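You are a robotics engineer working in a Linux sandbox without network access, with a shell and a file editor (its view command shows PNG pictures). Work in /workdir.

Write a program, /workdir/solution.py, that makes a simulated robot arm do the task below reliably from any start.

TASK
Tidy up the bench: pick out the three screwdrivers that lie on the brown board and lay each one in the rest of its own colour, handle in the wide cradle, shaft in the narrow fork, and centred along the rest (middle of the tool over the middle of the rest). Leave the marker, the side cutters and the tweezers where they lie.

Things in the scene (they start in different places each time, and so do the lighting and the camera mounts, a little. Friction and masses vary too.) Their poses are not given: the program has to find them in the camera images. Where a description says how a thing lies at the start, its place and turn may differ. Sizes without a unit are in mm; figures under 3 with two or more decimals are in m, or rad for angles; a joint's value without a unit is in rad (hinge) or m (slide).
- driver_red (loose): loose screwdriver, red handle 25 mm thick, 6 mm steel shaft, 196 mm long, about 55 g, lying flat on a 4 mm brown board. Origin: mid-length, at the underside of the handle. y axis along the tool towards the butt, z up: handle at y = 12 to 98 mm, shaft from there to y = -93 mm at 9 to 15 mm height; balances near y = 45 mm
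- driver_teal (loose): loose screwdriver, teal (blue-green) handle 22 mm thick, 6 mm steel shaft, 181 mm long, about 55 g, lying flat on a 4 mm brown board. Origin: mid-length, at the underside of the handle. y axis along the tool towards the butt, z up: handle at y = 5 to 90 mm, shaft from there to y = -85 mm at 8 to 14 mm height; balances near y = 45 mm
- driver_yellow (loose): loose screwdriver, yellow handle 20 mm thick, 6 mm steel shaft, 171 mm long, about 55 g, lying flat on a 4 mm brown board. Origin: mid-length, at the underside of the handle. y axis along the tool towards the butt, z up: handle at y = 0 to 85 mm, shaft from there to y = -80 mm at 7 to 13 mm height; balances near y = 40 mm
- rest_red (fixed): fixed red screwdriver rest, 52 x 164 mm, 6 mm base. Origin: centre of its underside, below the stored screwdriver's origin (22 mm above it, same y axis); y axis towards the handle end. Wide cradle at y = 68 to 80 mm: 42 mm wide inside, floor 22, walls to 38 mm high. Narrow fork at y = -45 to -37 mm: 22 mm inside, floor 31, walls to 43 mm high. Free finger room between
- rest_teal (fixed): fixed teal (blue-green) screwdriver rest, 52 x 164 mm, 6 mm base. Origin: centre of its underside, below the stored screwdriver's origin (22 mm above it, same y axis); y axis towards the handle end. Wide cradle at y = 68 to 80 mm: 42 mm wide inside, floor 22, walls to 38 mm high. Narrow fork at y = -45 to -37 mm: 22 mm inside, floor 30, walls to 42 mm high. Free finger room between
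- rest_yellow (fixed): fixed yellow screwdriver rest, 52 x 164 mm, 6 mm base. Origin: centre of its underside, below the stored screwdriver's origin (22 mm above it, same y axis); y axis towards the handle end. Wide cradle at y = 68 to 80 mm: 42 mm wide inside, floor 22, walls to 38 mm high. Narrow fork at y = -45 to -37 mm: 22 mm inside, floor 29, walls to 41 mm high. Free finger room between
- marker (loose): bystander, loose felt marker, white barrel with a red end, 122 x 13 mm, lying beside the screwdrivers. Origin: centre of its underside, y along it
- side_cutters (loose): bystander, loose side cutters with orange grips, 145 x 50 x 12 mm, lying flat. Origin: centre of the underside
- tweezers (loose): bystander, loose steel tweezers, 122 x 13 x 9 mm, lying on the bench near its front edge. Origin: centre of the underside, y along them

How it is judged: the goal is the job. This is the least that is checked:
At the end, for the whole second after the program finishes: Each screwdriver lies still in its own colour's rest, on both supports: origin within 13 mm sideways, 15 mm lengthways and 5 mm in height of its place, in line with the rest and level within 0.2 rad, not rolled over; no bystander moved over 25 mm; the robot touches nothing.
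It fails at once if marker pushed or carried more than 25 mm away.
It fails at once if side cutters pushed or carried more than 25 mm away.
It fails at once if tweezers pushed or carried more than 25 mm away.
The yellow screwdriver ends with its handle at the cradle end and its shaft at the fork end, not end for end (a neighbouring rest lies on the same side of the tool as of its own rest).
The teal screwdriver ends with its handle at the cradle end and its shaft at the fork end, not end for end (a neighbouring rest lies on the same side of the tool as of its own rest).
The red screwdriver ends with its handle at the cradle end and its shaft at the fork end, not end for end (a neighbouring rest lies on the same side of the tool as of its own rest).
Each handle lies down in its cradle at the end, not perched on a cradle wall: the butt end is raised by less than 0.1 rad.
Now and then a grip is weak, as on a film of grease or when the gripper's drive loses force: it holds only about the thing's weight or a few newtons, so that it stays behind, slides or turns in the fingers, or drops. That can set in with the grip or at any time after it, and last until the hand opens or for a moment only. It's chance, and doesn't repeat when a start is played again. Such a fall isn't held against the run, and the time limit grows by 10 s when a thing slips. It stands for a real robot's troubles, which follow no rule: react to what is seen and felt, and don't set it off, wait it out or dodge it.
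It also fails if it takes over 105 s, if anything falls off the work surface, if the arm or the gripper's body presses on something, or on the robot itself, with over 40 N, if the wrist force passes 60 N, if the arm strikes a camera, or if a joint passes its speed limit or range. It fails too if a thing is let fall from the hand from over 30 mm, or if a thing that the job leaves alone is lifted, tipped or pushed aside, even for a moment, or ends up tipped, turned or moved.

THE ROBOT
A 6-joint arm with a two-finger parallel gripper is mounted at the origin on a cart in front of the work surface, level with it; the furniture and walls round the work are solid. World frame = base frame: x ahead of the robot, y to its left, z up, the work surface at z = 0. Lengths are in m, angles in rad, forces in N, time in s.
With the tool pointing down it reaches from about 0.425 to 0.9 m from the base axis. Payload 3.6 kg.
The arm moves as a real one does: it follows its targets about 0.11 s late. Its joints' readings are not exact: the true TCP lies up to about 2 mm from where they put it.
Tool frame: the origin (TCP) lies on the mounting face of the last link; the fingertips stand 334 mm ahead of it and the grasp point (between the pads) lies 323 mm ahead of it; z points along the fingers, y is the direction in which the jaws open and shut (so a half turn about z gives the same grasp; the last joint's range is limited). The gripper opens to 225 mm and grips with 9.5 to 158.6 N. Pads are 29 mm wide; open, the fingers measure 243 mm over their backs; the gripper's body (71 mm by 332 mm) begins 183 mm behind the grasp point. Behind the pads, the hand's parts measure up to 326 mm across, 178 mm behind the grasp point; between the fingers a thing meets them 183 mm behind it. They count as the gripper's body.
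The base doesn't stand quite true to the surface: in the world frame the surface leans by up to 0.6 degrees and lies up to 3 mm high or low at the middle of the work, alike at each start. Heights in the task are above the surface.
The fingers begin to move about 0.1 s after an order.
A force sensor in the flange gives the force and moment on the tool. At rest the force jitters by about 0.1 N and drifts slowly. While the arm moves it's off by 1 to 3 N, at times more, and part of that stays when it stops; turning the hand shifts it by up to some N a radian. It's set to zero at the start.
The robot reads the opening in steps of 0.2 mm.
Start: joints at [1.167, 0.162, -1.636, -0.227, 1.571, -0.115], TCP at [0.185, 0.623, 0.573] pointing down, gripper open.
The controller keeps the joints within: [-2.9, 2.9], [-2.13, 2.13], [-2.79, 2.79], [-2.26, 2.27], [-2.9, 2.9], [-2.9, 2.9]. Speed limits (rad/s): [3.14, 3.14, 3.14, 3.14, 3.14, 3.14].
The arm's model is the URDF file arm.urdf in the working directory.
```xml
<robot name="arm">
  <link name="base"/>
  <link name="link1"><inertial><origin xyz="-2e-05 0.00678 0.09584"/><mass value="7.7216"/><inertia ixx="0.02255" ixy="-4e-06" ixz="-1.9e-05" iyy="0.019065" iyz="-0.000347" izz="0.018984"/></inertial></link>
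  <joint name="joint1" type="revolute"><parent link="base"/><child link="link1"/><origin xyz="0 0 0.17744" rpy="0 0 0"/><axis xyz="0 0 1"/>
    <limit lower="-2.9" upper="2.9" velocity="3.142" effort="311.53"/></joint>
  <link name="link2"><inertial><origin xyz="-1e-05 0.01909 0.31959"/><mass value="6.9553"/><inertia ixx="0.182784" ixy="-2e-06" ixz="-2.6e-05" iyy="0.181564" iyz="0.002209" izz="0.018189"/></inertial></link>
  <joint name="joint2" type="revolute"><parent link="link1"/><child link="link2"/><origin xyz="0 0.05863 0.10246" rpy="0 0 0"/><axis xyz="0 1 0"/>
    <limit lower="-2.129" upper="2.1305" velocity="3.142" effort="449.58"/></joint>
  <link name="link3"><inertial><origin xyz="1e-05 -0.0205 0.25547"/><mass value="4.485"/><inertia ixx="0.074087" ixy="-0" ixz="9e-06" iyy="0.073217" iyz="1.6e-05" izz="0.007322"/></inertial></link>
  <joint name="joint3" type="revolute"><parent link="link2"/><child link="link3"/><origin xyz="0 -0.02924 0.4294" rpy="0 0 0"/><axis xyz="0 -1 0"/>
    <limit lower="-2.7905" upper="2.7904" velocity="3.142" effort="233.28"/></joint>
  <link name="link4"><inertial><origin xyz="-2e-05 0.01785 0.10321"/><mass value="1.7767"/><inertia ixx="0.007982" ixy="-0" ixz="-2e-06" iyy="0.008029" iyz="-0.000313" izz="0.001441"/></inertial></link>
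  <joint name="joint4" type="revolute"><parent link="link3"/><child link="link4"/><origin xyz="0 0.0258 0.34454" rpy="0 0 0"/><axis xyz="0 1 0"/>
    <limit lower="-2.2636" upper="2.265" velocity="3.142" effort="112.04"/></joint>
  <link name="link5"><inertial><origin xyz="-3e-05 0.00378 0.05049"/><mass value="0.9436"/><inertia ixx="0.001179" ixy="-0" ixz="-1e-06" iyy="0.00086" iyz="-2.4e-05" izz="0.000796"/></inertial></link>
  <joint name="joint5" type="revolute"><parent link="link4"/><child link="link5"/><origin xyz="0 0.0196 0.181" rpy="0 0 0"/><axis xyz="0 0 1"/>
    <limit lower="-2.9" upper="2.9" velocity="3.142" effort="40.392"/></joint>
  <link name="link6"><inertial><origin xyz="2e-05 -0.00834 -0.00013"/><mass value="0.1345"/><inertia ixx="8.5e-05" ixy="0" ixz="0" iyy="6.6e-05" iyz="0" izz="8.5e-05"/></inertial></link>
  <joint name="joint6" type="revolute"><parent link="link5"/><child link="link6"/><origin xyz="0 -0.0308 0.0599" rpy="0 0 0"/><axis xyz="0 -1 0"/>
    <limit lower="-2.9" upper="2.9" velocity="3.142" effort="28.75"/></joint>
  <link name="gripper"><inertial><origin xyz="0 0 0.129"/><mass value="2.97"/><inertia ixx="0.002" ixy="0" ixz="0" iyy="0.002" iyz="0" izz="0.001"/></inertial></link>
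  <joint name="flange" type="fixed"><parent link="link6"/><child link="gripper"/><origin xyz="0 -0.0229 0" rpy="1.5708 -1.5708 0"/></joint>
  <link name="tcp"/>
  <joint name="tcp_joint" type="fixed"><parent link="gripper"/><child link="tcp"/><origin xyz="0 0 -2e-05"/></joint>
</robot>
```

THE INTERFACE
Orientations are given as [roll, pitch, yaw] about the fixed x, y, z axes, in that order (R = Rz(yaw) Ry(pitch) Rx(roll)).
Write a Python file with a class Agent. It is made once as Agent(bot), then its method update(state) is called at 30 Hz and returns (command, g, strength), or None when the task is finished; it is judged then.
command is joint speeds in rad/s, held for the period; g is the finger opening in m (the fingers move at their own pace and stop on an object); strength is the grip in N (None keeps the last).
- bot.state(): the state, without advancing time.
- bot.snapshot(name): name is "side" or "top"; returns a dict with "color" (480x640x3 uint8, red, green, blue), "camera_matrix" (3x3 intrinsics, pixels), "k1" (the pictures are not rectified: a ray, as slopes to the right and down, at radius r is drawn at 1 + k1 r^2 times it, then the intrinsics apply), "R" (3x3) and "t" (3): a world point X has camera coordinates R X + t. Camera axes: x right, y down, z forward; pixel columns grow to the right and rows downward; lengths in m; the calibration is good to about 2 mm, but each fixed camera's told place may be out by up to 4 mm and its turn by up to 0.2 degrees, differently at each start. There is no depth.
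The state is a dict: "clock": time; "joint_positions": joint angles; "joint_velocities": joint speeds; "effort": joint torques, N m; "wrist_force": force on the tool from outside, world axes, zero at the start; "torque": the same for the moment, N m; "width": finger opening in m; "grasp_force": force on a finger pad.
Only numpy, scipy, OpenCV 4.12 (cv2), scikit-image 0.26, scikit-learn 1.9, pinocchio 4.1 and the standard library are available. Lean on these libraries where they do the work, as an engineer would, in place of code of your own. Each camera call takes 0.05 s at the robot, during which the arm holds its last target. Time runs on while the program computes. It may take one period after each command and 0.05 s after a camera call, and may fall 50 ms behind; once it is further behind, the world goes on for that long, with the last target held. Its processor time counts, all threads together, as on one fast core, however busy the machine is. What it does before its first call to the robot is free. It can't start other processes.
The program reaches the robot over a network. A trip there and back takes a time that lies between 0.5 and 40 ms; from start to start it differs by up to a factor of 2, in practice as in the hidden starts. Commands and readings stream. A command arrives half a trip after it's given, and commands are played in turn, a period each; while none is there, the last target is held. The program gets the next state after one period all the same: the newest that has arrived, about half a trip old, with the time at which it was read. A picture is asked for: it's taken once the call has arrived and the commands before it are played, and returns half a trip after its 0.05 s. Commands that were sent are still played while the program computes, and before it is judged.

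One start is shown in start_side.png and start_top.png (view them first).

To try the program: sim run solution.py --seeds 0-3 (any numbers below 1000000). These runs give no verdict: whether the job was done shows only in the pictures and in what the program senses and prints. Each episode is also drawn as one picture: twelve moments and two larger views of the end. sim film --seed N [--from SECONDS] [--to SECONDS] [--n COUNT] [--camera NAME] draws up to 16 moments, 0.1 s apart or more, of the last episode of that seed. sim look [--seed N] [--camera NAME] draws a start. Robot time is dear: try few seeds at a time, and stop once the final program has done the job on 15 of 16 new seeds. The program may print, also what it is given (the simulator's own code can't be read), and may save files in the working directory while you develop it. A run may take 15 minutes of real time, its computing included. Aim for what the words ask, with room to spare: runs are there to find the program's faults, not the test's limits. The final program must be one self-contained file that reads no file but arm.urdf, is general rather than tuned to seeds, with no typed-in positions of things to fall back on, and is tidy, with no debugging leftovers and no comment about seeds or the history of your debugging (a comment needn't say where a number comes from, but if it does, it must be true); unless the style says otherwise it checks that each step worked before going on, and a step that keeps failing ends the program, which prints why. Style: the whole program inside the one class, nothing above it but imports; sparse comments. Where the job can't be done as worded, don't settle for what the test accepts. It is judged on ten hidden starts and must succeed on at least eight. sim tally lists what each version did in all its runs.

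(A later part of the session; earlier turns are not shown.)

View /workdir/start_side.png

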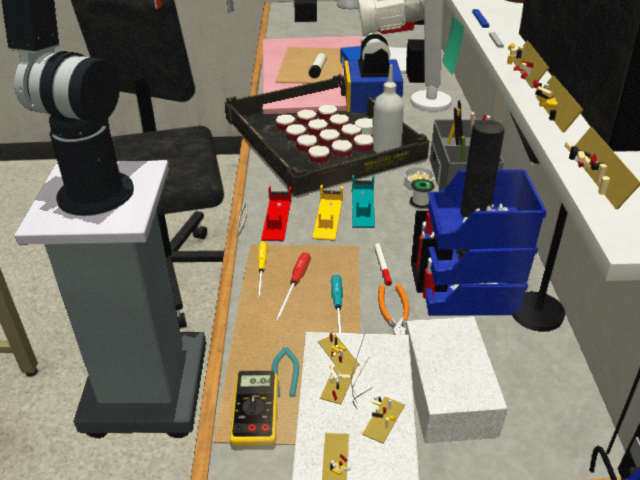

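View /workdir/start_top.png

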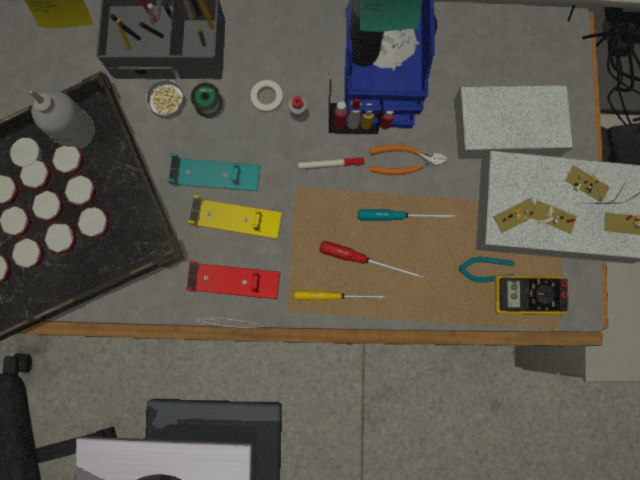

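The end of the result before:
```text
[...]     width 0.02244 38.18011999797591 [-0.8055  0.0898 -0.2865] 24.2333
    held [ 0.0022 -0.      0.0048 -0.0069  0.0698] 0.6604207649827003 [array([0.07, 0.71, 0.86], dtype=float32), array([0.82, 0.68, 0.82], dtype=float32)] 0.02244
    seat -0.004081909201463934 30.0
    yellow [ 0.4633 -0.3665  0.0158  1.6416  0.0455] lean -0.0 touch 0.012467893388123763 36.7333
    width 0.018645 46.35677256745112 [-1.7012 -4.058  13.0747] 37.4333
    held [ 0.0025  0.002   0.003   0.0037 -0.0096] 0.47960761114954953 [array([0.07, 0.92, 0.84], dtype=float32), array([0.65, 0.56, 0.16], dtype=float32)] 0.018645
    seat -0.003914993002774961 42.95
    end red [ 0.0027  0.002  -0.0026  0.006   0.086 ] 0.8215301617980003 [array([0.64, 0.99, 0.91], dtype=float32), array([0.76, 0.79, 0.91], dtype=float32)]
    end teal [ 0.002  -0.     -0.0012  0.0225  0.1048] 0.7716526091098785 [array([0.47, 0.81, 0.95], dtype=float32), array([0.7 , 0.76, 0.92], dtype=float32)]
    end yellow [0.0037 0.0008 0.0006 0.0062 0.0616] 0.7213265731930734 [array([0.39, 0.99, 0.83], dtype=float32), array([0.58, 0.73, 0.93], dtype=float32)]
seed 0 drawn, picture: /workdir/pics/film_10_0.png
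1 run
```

```bash
cd /workdir/dev; python -c "import matplotlib" ; cat > tr.py <<'E'
import pickle,sys,glob,numpy as np
np.set_printoptions(precision=2,suppress=True,linewidth=200)
L=pickle.load(open(glob.glob(f'/workdir/dev/log_{sys.argv[1]}*')[0],'rb'));T=np.array(L['trace'])
a,b,k=float(sys.argv[2]),float(sys.argv[3]),int(sys.argv[4])
for r in T[(T[:,0]>a)&(T[:,0]<b)][::k]: print(f'{r[0]:.2f} z {r[3]*1e3:.1f} {r[8]*1e3:.2f} dxy',(r[6:8]-r[1:3])*1e3,'F',r[11:14],'M',r[14:17]*100,f'w {r[17]*1e3:.1f} g {r[18]:.1f}')
E
python tr.py 19782 6.5 8.3 3; echo; python tr.py 19782 10.4 12.6 2; echo;  python tr.py 19782 14.5 19 2; echo; python tr.py 19782 23.3 25 2;echo; python tr.py 19782 36.4 38 2
```

View /workdir/pics/film_10_0.png

```text
6.52 z 26.1 38.40 dxy [ 3.64 -2.88] F [-2.54 -0.56 -2.21] M [3.07 5.4  0.49] w 49.0 g 0.0
6.62 z 26.0 30.76 dxy [ 3.01 -2.33] F [-1.57  0.47 -1.23] M [ 4.18  4.36 -0.5 ] w 49.0 g 0.0
6.72 z 26.0 28.39 dxy [ 2.24 -1.66] F [-1.39  0.14  0.18] M [ 3.98  4.56 -0.28] w 49.0 g 0.0
6.82 z 26.0 27.79 dxy [ 1.73 -1.2 ] F [-1.4   0.24  0.26] M [2.95 4.74 0.79] w 49.0 g 0.0
6.92 z 25.6 27.35 dxy [ 1.26 -0.8 ] F [-1.78  0.24  0.5 ] M [2.46 3.83 0.28] w 49.0 g 0.0
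7.02 z 25.2 26.98 dxy [ 1.04 -0.6 ] F [-1.58 -0.03  0.68] M [-0.91  4.01  0.85] w 49.0 g 0.0
7.12 z 24.8 26.15 dxy [ 0.6  -0.52] F [-1.67  0.34  0.59] M [ 2.1   6.22 -0.16] w 49.0 g 0.0
7.22 z 24.4 25.56 dxy [ 0.38 -0.53] F [-1.58  0.43  0.48] M [3.21 3.87 0.12] w 49.0 g 0.0
7.32 z 24.0 25.08 dxy [ 0.31 -0.49] F [-1.24  0.17  0.42] M [ 2.48  3.01 -0.15] w 49.0 g 0.0
7.42 z 23.6 24.65 dxy [ 0.28 -0.46] F [-1.55  0.22  0.33] M [0.87 2.53 0.67] w 49.0 g 0.0
7.52 z 23.2 24.23 dxy [ 0.26 -0.44] F [-1.1   0.13  0.43] M [ 2.02  1.89 -0.42] w 49.0 g 0.0
7.62 z 22.8 23.83 dxy [ 0.25 -0.44] F [-1.19  0.32  0.5 ] M [ 2.64  2.65 -0.05] w 49.0 g 0.0
7.72 z 22.4 23.43 dxy [ 0.25 -0.43] F [-0.94  0.48  0.39] M [2.62 1.79 0.48] w 49.0 g 0.0
7.82 z 22.0 23.02 dxy [ 0.25 -0.43] F [-1.04  0.61  0.39] M [ 1.69  2.33 -0.68] w 49.0 g 0.0
7.92 z 21.6 22.63 dxy [ 0.25 -0.43] F [-1.17  0.83  0.6 ] M [2.26 1.82 0.46] w 49.0 g 0.0
8.02 z 21.2 22.22 dxy [ 0.24 -0.43] F [-1.22  0.08  0.68] M [1.89 2.86 0.51] w 49.0 g 0.0
8.12 z 20.8 21.82 dxy [ 0.25 -0.43] F [-1.29  0.45  0.64] M [1.3  2.58 0.09] w 49.0 g 0.0
8.22 z 20.4 21.42 dxy [ 0.24 -0.43] F [-1.42  0.31  0.75] M [ 2.26  3.13 -0.24] w 49.0 g 0.0

10.42 z 11.6 12.62 dxy [ 0.25 -0.43] F [-1.57  0.09  0.98] M [1.6  3.57 0.64] w 49.0 g 0.0
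10.48 z 11.3 12.35 dxy [ 0.25 -0.43] F [-1.22  0.19  0.72] M [2.16 3.32 1.5 ] w 49.0 g 0.0
10.55 z 12.2 12.19 dxy [ 0.29 -0.46] F [-5.28  4.42 10.01] M [145.01 172.55 -12.83] w 49.0 g 4.7
10.62 z 12.5 12.18 dxy [ 0.32 -0.48] F [-7.26  6.58 14.56] M [224.47 252.78 -18.6 ] w 49.0 g 6.9
10.68 z 13.5 12.17 dxy [ 0.32 -0.48] F [-6.91  6.56 14.26] M [220.3  244.14 -18.24] w 49.0 g 6.8
10.75 z 14.1 12.18 dxy [ 0.32 -0.48] F [-7.25  6.58 14.19] M [220.58 242.96 -18.51] w 49.0 g 6.8
10.82 z 14.2 12.17 dxy [ 0.32 -0.48] F [-7.03  6.49 14.11] M [219.33 242.75 -18.78] w 49.0 g 6.8
10.88 z 14.2 12.18 dxy [ 0.32 -0.48] F [-7.03  6.49 14.44] M [220.28 242.61 -19.07] w 49.0 g 6.8
10.95 z 14.2 12.07 dxy [ 0.05 -0.5 ] F [-27.67  14.93  33.14] M [ 535.42 1047.14  -43.71] w 48.2 g 16.3
11.02 z 14.2 11.98 dxy [-0.9  -1.18] F [-29.54   9.84  42.08] M [ 363.67 1028.72  -27.93] w 41.9 g 21.7
11.08 z 14.2 12.01 dxy [-1.02 -1.46] F [-14.84  -0.16  29.2 ] M [ 15.33 575.04  -1.77] w 33.7 g 14.8
11.15 z 14.2 12.02 dxy [-1.   -1.42] F [-14.84   0.71  26.52] M [ 20.63 482.19  -2.16] w 24.8 g 13.8
11.22 z 14.2 12.03 dxy [-0.93 -1.4 ] F [-7.81 -0.59 21.64] M [-30.19 251.72   0.58] w 23.4 g 49.6
11.28 z 14.3 12.03 dxy [-0.93 -1.4 ] F [-7.48 -0.85 21.92] M [-32.38 251.6    0.93] w 23.4 g 49.6
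11.35 z 15.8 12.03 dxy [-0.93 -1.4 ] F [-7.58 -0.69 21.96] M [-33.34 252.18   0.97] w 23.4 g 49.6
11.42 z 20.6 12.04 dxy [-0.94 -1.39] F [-5.92 -2.54 17.05] M [-77.14 195.46   1.49] w 23.4 g 47.6
11.48 z 28.8 12.22 dxy [-1.67 -0.36] F [-1.34 -0.71 -2.57] M [-10.35  -1.39  -0.02] w 23.4 g 39.9
11.55 z 39.4 14.29 dxy [-3.87  1.95] F [-2.76  1.12 -5.08] M [12.21 18.73  0.2 ] w 23.4 g 39.9
11.62 z 51.0 21.38 dxy [-4.4   2.65] F [-2.41  0.08 -2.93] M [4.69 3.8  1.31] w 23.4 g 39.9
11.68 z 61.6 31.73 dxy [-3.9   2.21] F [-1.41 -0.86 -0.41] M [-1.78 -0.47  0.76] w 23.4 g 39.9
11.75 z 69.8 43.01 dxy [-3.46  1.83] F [-1.24 -1.06 -0.31] M [-0.32 -0.08  0.48] w 23.4 g 39.9
11.82 z 74.5 53.66 dxy [-3.11  1.52] F [-2.15 -0.47  0.72] M [ 0.02 -0.26  0.51] w 23.4 g 39.9
11.88 z 76.1 62.21 dxy [-2.83  1.28] F [-1.73 -0.66  0.78] M [-1.08  0.46  0.24] w 23.4 g 39.9
11.95 z 76.2 67.94 dxy [-2.62  1.08] F [-0.54 -0.13  0.28] M [ 1.8   1.43 -0.6 ] w 23.4 g 39.9
12.02 z 76.2 71.33 dxy [-2.08  0.45] F [-1.48 -0.17 -0.23] M [ 1.15 -1.49  0.58] w 23.4 g 39.9
12.08 z 76.2 73.02 dxy [-1.57 -1.14] F [-1.25  0.12 -0.47] M [-1.13 -0.49 -0.11] w 23.4 g 39.9
12.15 z 76.2 73.99 dxy [-1.44 -4.18] F [-1.43  0.29 -1.37] M [2.01 5.89 0.98] w 23.4 g 39.9
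12.22 z 76.2 75.31 dxy [-0.94 -8.78] F [-2.28 -0.84 -1.23] M [-11.36  10.67   1.18] w 23.4 g 39.9
12.28 z 76.2 77.49 dxy [  0.45 -14.44] F [-2.14 -0.87 -1.7 ] M [-13.23  10.54   1.5 ] w 23.4 g 39.9
12.35 z 76.2 78.74 dxy [  0.64 -19.47] F [-0.53 -1.78  0.77] M [-27.13  -4.92   0.34] w 23.4 g 39.9
12.42 z 76.2 77.85 dxy [ -1.37 -22.94] F [-3.01 -0.4  -1.18] M [-16.12  11.8    0.96] w 23.4 g 39.9
12.48 z 76.2 77.21 dxy [ -3.37 -26.75] F [-2.39 -0.62 -0.37] M [-16.62   9.37   0.95] w 23.4 g 39.9
12.55 z 76.2 77.11 dxy [ -5.43 -30.75] F [-2.28 -0.5   0.32] M [-15.71   9.76   1.64] w 23.4 g 39.9

14.53 z 58.2 71.88 dxy [ 2.91 -0.44] F [0.44 0.29 2.62] M [ -1.68 -12.09   0.14] w 23.4 g 39.9
14.60 z 52.7 67.47 dxy [ 3.35 -0.53] F [-0.3   0.34  1.18] M [-1.97 -3.55 -0.16] w 23.4 g 39.9
14.67 z 47.7 61.30 dxy [ 2.51 -0.35] F [-0.78  0.19  0.16] M [2.47 3.48 0.03] w 23.4 g 39.9
14.73 z 43.9 55.08 dxy [ 1.69 -0.18] F [-1.   -0.14 -0.42] M [0.78 4.89 0.6 ] w 23.4 g 39.9
14.80 z 41.5 49.63 dxy [ 1.12 -0.07] F [-0.82  0.02 -0.51] M [0.06 2.8  0.84] w 23.4 g 39.9
14.87 z 40.4 45.39 dxy [0.75 0.01] F [-1.19 -0.11 -1.77] M [0.32 3.98 0.95] w 23.4 g 39.9
14.93 z 40.2 42.59 dxy [0.55 0.05] F [-0.69  0.05 -1.38] M [0.11 2.11 0.61] w 23.4 g 39.9
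15.00 z 40.2 41.22 dxy [0.52 0.28] F [-1.08  0.18 -1.03] M [2.28 3.59 0.44] w 23.4 g 39.9
15.07 z 40.2 40.84 dxy [0.6  0.41] F [-0.94  0.35 -0.28] M [1.27 2.75 0.03] w 23.4 g 39.9
15.13 z 40.2 40.85 dxy [0.69 0.43] F [-0.96  0.28  0.15] M [0.27 2.92 0.29] w 23.4 g 39.9
15.20 z 40.2 40.85 dxy [0.7  0.42] F [-1.13 -0.09  0.03] M [-0.07  3.33  0.48] w 23.4 g 39.9
15.27 z 39.8 40.81 dxy [0.66 0.43] F [-0.93  0.04  0.04] M [0.14 3.69 0.  ] w 23.4 g 39.9
15.33 z 39.4 40.79 dxy [0.64 0.44] F [-0.9   0.17 -0.16] M [ 0.13  4.05 -0.05] w 23.4 g 39.9
15.40 z 39.0 40.69 dxy [0.75 0.41] F [-0.79  0.04  0.32] M [0.88 0.65 0.6 ] w 23.4 g 39.9
15.47 z 38.6 40.13 dxy [0.58 0.17] F [-0.94  0.04 -0.24] M [0.11 3.54 0.19] w 23.4 g 39.9
15.53 z 38.2 39.58 dxy [0.47 0.15] F [-1.07 -0.07 -0.27] M [0.25 4.37 0.4 ] w 23.4 g 39.9
15.60 z 37.8 39.13 dxy [0.44 0.16] F [-0.7  -0.38 -0.03] M [0.08 2.58 0.58] w 23.4 g 39.9
15.67 z 37.4 38.71 dxy [0.44 0.16] F [-0.39  0.08 -0.39] M [0.01 1.34 0.8 ] w 23.4 g 39.9
15.73 z 37.0 38.31 dxy [0.44 0.16] F [-0.26  0.33 -0.04] M [0.67 1.12 0.47] w 23.4 g 39.9
15.80 z 36.6 37.91 dxy [0.44 0.16] F [-0.59  0.39 -0.3 ] M [ 1.09  1.72 -0.19] w 23.4 g 39.9
15.87 z 36.2 37.51 dxy [0.44 0.16] F [-0.71  0.5  -0.22] M [1.25 2.05 0.32] w 23.4 g 39.9
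15.93 z 35.8 37.12 dxy [0.44 0.16] F [-0.57  0.53 -0.13] M [ 1.67  2.58 -0.18] w 23.4 g 39.9
16.00 z 35.4 36.72 dxy [0.45 0.16] F [-0.68  0.43  0.01] M [ 1.64  2.43 -0.32] w 23.4 g 39.9
16.07 z 35.0 36.33 dxy [0.45 0.16] F [-0.55  0.15 -0.26] M [1.94 2.32 0.37] w 23.4 g 39.9
16.13 z 34.6 35.93 dxy [0.45 0.16] F [-0.9   0.35 -0.14] M [2.18 2.91 0.51] w 23.4 g 39.9
16.20 z 34.2 35.53 dxy [0.45 0.16] F [-0.72  0.12 -0.35] M [ 0.79  1.94 -0.44] w 23.4 g 39.9
16.27 z 33.8 35.13 dxy [0.45 0.16] F [-0.75 -0.05  0.1 ] M [ 1.06  3.42 -0.64] w 23.4 g 39.9
16.33 z 33.4 34.73 dxy [0.45 0.16] F [-0.97  0.24  0.12] M [1.89 3.15 0.88] w 23.4 g 39.9
16.40 z 33.0 34.33 dxy [0.45 0.16] F [-1.3   0.01 -0.02] M [2.14 2.68 0.27] w 23.4 g 39.9
16.47 z 32.6 33.93 dxy [0.45 0.16] F [-1.05  0.19 -0.03] M [1.35 3.5  0.86] w 23.4 g 39.9
16.53 z 32.2 33.53 dxy [0.45 0.16] F [-0.97  0.33  0.08] M [ 2.31  2.53 -0.62] w 23.4 g 39.9
16.60 z 31.8 33.13 dxy [0.45 0.16] F [-0.73  0.17  0.04] M [ 0.56  2.14 -0.1 ] w 23.4 g 39.9
16.67 z 31.4 32.73 dxy [0.45 0.16] F [-0.8   0.47 -0.02] M [1.5  2.61 0.55] w 23.4 g 39.9
16.73 z 31.0 32.33 dxy [0.45 0.16] F [-0.8   0.63 -0.01] M [1.51 2.91 0.45] w 23.4 g 39.9
16.80 z 30.6 31.93 dxy [0.45 0.16] F [-0.62  0.38 -0.12] M [1.99 3.25 0.03] w 23.4 g 39.9
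16.87 z 30.2 31.53 dxy [0.45 0.16] F [-0.62  0.32 -0.24] M [ 2.12  2.2  -0.4 ] w 23.4 g 39.9
16.93 z 29.8 31.13 dxy [0.45 0.16] F [-0.39 -0.03 -0.16] M [0.42 3.02 1.1 ] w 23.4 g 39.9
17.00 z 29.4 30.73 dxy [0.45 0.16] F [-0.68 -0.05 -0.09] M [0.02 1.88 0.4 ] w 23.4 g 39.9
17.07 z 29.0 30.33 dxy [0.45 0.16] F [-0.66 -0.1  -0.1 ] M [0.88 2.37 0.07] w 23.4 g 39.9
17.13 z 28.6 29.93 dxy [0.45 0.16] F [-0.71  0.25  0.33] M [0.26 2.   0.43] w 23.4 g 39.9
17.20 z 28.2 29.53 dxy [0.45 0.16] F [-0.62 -0.06 -0.04] M [ 0.56  1.97 -0.85] w 23.4 g 39.9
17.27 z 27.8 29.13 dxy [0.45 0.16] F [-0.75  0.13 -0.15] M [0.61 2.05 0.05] w 23.4 g 39.9
17.33 z 27.4 28.73 dxy [0.45 0.16] F [-0.73  0.1  -0.3 ] M [0.43 1.66 0.28] w 23.4 g 39.9
17.40 z 27.0 28.33 dxy [0.45 0.16] F [-1.05 -0.09 -0.06] M [0.09 2.74 1.09] w 23.4 g 39.9
17.47 z 26.6 27.93 dxy [0.45 0.16] F [-0.72 -0.41 -0.21] M [-0.62  3.58  0.38] w 23.4 g 39.9
17.53 z 26.2 27.53 dxy [0.45 0.16] F [-0.8  -0.11 -0.84] M [-1.53  2.57  1.16] w 23.4 g 39.9
17.60 z 25.8 27.13 dxy [0.45 0.16] F [-0.98 -0.19 -0.76] M [-0.26  2.55  0.3 ] w 23.4 g 39.9
17.67 z 25.4 26.73 dxy [0.45 0.16] F [-1.2  -0.16 -0.37] M [0.21 2.56 0.71] w 23.4 g 39.9
17.73 z 26.6 26.59 dxy [0.71 0.11] F [-1.78  0.49  3.51] M [20.32 28.79  3.26] w 23.4 g 39.9
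17.80 z 26.6 26.60 dxy [0.8  0.09] F [-1.44  0.52  2.85] M [16.59 16.17  1.  ] w 23.4 g 39.9
17.87 z 26.6 26.57 dxy [0.77 0.09] F [-1.24  0.1   0.37] M [2.65 8.97 1.86] w 24.3 g 0.0
17.93 z 26.6 26.57 dxy [0.78 0.09] F [-1.34  0.43  0.47] M [ 4.57 11.52  0.29] w 30.7 g 0.0
18.00 z 26.6 26.59 dxy [0.79 0.09] F [-0.99  0.36  1.22] M [1.42 7.67 0.31] w 39.1 g 0.0
18.07 z 26.6 26.58 dxy [0.79 0.09] F [-0.93  0.44  0.77] M [1.76 1.56 0.53] w 43.6 g 0.0
18.13 z 26.6 26.58 dxy [0.78 0.09] F [-1.09  0.26  0.33] M [1.86 3.5  0.42] w 44.7 g 0.0
18.20 z 26.6 26.58 dxy [0.78 0.09] F [-1.    0.25  0.13] M [1.6  2.74 0.45] w 44.9 g 0.0
18.27 z 27.1 26.58 dxy [0.79 0.09] F [-0.91  0.32  0.3 ] M [1.2  1.17 0.12] w 45.0 g 0.0
18.33 z 30.3 26.58 dxy [0.78 0.09] F [-0.84  0.03  0.31] M [1.88 2.48 0.18] w 45.0 g 0.0
18.40 z 37.2 26.08 dxy [0.   0.25] F [0.32 0.13 1.17] M [ -2.31 -10.38  -0.58] w 45.0 g 0.0
18.47 z 47.5 26.27 dxy [-2.79  0.82] F [ 0.38 -0.08 -2.52] M [ -2.83 -10.34   0.13] w 45.0 g 0.0
18.53 z 60.0 30.81 dxy [-5.06  1.3 ] F [-2.26  0.41 -3.38] M [ 3.67 14.13  0.51] w 45.0 g 0.0
18.60 z 73.0 40.61 dxy [-4.76  1.24] F [-2.03  1.03 -2.  ] M [-0.07 -1.63  0.32] w 45.0 g 0.0
18.67 z 84.6 52.79 dxy [-4.15  1.11] F [-0.77 -0.29 -1.54] M [ 0.67 -2.45  1.03] w 45.0 g 0.0
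18.73 z 93.3 65.55 dxy [-3.66  1.01] F [-0.75  0.42  0.89] M [ 1.23 -1.84 -0.03] w 45.0 g 0.0
18.80 z 98.3 77.31 dxy [-3.23  0.92] F [-0.89  1.27  1.95] M [ 0.98 -1.53  0.41] w 45.0 g 0.0
18.87 z 99.9 86.55 dxy [-2.9   0.85] F [-0.95  1.    1.75] M [-0.57 -3.14  0.27] w 45.0 g 0.0
18.93 z 100.0 92.64 dxy [-2.53  0.88] F [-0.57  0.67  1.08] M [1.12 0.67 0.2 ] w 45.0 g 0.0

23.33 z 16.0 17.06 dxy [ 0.27 -0.39] F [-1.28  0.44  0.54] M [ 7.21 58.77 -0.26] w 46.0 g 0.0
23.40 z 15.7 16.79 dxy [ 0.27 -0.39] F [-1.24  0.28  0.64] M [ 7.1  58.15 -0.22] w 46.0 g 0.0
23.47 z 15.5 16.52 dxy [ 0.27 -0.39] F [-1.35  0.09  0.5 ] M [ 8.42 59.55 -0.07] w 46.0 g 0.0
23.53 z 16.4 16.35 dxy [ 0.33 -0.43] F [-3.36  2.13  4.6 ] M [ 61.87 123.4    2.32] w 46.0 g 2.1
23.60 z 16.6 16.29 dxy [ 0.36 -0.46] F [-5.3   3.68  8.15] M [117.74 189.72   5.62] w 46.0 g 3.6
23.67 z 17.6 16.29 dxy [ 0.36 -0.46] F [-5.27  3.32  7.85] M [114.81 181.86   5.15] w 46.0 g 3.8
23.73 z 18.3 16.29 dxy [ 0.36 -0.46] F [-5.27  3.26  8.01] M [115.58 181.54   4.48] w 46.0 g 3.8
23.80 z 18.4 16.29 dxy [ 0.36 -0.46] F [-5.15  3.33  8.17] M [115.32 181.31   5.44] w 46.0 g 3.8
23.87 z 18.4 16.29 dxy [ 0.36 -0.46] F [-5.3   3.51  8.02] M [115.48 181.45   5.01] w 46.0 g 3.8
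23.93 z 18.4 16.27 dxy [ 0.31 -0.5 ] F [-5.42 -0.09  4.04] M [ 14.53 193.33  -2.79] w 45.0 g 2.1
24.00 z 18.4 16.22 dxy [ 0.3 -0.4] F [-0.84 -0.21  1.69] M [ 3.95 43.75 -0.95] w 38.6 g 0.0
24.07 z 18.4 15.59 dxy [-0.28  0.05] F [-1.77 -0.13 -0.63] M [-1.01 60.23 -2.53] w 30.4 g 0.0
24.13 z 18.4 15.39 dxy [-0.63  0.35] F [-0.14 -0.13  2.61] M [-3.56 43.36 -0.38] w 22.4 g 38.7
24.20 z 18.4 15.84 dxy [-0.72  0.42] F [-0.77  0.09 -0.25] M [ 5.98 58.62 -0.36] w 22.4 g 38.2
24.27 z 18.9 16.39 dxy [-0.7  0.4] F [-0.87  0.07 -0.17] M [ 4.9  60.31 -0.91] w 22.4 g 38.2
24.33 z 21.9 16.96 dxy [-0.67  0.38] F [-0.9  -0.33 -0.34] M [ 4.79 58.77  0.35] w 22.4 g 38.2
24.40 z 28.5 17.89 dxy [-0.95  0.6 ] F [-0.87 -0.3  -1.46] M [ 1.8  58.76  0.2 ] w 22.4 g 38.2
24.47 z 38.0 20.15 dxy [-1.98  1.44] F [-1.64 -0.31 -1.89] M [ 4.61 61.57  0.36] w 22.4 g 38.2
24.53 z 49.4 25.57 dxy [-2.63  1.98] F [-1.72 -0.21 -2.81] M [10.37 68.53 -0.02] w 22.4 g 38.2
24.60 z 60.7 34.74 dxy [-2.32  1.72] F [-1.36  0.17 -1.2 ] M [ 5.8  62.3   0.08] w 22.4 g 38.2
24.67 z 70.2 45.67 dxy [-1.99  1.45] F [-2.1   0.84 -0.99] M [ 5.8  60.18 -0.22] w 22.4 g 38.2
24.73 z 76.8 56.85 dxy [-1.7   1.22] F [-2.42 -0.16 -0.01] M [ 6.01 58.33 -1.14] w 22.4 g 38.2
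24.80 z 79.8 66.67 dxy [-1.44  1.01] F [-1.98  0.33  1.25] M [ 6.03 56.55 -0.9 ] w 22.4 g 38.2
24.87 z 80.4 73.81 dxy [-1.25  0.86] F [-1.62  0.52  1.05] M [ 8.4  57.96 -0.44] w 22.4 g 38.2
24.93 z 80.4 77.87 dxy [-0.94  0.33] F [-1.34  0.7   0.85] M [ 7.09 56.83 -0.4 ] w 22.4 g 38.2

36.43 z 12.5 13.52 dxy [ 0.32 -0.33] F [-2.42  0.12  0.63] M [2.05 7.62 0.23] w 44.1 g 0.0
36.50 z 12.3 13.26 dxy [ 0.32 -0.33] F [-2.31  0.25  0.72] M [ 2.29  7.07 -0.54] w 44.1 g 0.0
36.57 z 12.0 12.99 dxy [ 0.32 -0.33] F [-2.46  0.33  0.81] M [2.46 6.75 0.38] w 44.1 g 0.0
36.63 z 11.7 12.72 dxy [ 0.32 -0.33] F [-2.51  0.26  0.88] M [ 1.36  7.19 -0.57] w 44.1 g 0.0
36.70 z 12.5 12.47 dxy [ 0.33 -0.34] F [-3.4   1.16  3.85] M [29.68 43.03 -2.48] w 44.1 g 1.8
36.77 z 12.8 12.43 dxy [ 0.37 -0.37] F [-7.44  5.74 12.91] M [195.64 215.27 -16.57] w 44.1 g 6.1
36.83 z 13.7 12.42 dxy [ 0.38 -0.37] F [-7.32  5.93 12.88] M [192.38 206.11 -17.14] w 44.1 g 6.1
36.90 z 14.4 12.43 dxy [ 0.38 -0.37] F [-7.17  5.68 12.92] M [191.96 204.67 -17.42] w 44.1 g 6.1
36.97 z 14.5 12.43 dxy [ 0.38 -0.37] F [-7.23  5.78 12.83] M [192.35 204.66 -16.65] w 44.1 g 6.1
37.03 z 14.5 12.43 dxy [ 0.38 -0.36] F [-7.06  5.76 12.65] M [192.02 204.49 -16.7 ] w 44.1 g 6.1
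37.10 z 14.5 12.32 dxy [ 0.05 -0.43] F [-22.55  11.19  31.5 ] M [413.7  801.91 -40.51] w 43.1 g 15.3
37.17 z 14.5 12.27 dxy [-1.03 -1.32] F [-17.12   1.01  29.53] M [ 82.36 668.64 -15.63] w 37.0 g 13.8
37.23 z 14.5 12.29 dxy [-1.24 -1.62] F [-13.68  -0.03  23.06] M [ -7.97 422.21  -3.42] w 28.5 g 11.4
37.30 z 14.5 12.29 dxy [-1.25 -1.65] F [-11.12  -0.99  21.16] M [-29.69 344.46  -1.73] w 19.6 g 10.5
37.37 z 14.5 12.31 dxy [-1.17 -1.62] F [-1.82 -4.06 13.33] M [-138.88    9.1     7.23] w 18.6 g 46.6
37.43 z 14.5 12.31 dxy [-1.17 -1.62] F [-1.7  -4.06 13.07] M [-144.54    7.09    7.38] w 18.6 g 46.4
37.50 z 16.1 12.31 dxy [-1.17 -1.62] F [-1.54 -4.27 12.97] M [-144.33    6.51    8.19] w 18.6 g 46.4
37.57 z 20.9 12.36 dxy [-1.18 -1.6 ] F [-1.29 -5.29  4.51] M [-143.33  -21.71    6.71] w 18.6 g 42.2
37.63 z 29.0 12.57 dxy [-2.5 -0.3] F [-1.52 -0.9  -2.12] M [-6.12 -8.3   1.5 ] w 18.6 g 40.0
37.70 z 39.7 15.26 dxy [-4.54  1.9 ] F [-2.96  0.9  -4.49] M [16.97 17.49  0.66] w 18.6 g 40.0
37.77 z 51.2 22.71 dxy [-4.59  2.24] F [-2.95 -0.42 -2.83] M [1.52 4.08 0.25] w 18.6 g 40.0
37.83 z 61.9 32.89 dxy [-4.18  1.86] F [-2.7   0.3  -1.13] M [-1.48  1.79  0.08] w 18.6 g 40.0
37.90 z 70.0 44.03 dxy [-3.81  1.52] F [-3.15 -0.64  1.3 ] M [-0.59  3.12  0.58] w 18.6 g 40.0
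37.97 z 74.8 54.60 dxy [-3.49  1.22] F [-1.99  0.18  0.72] M [0.56 1.38 0.02] w 18.6 g 40.0
Traceback (most recent call last):
  File "<string>", line 1, in <module>
    import matplotlib
ModuleNotFoundError: No module named 'matplotlib'
```

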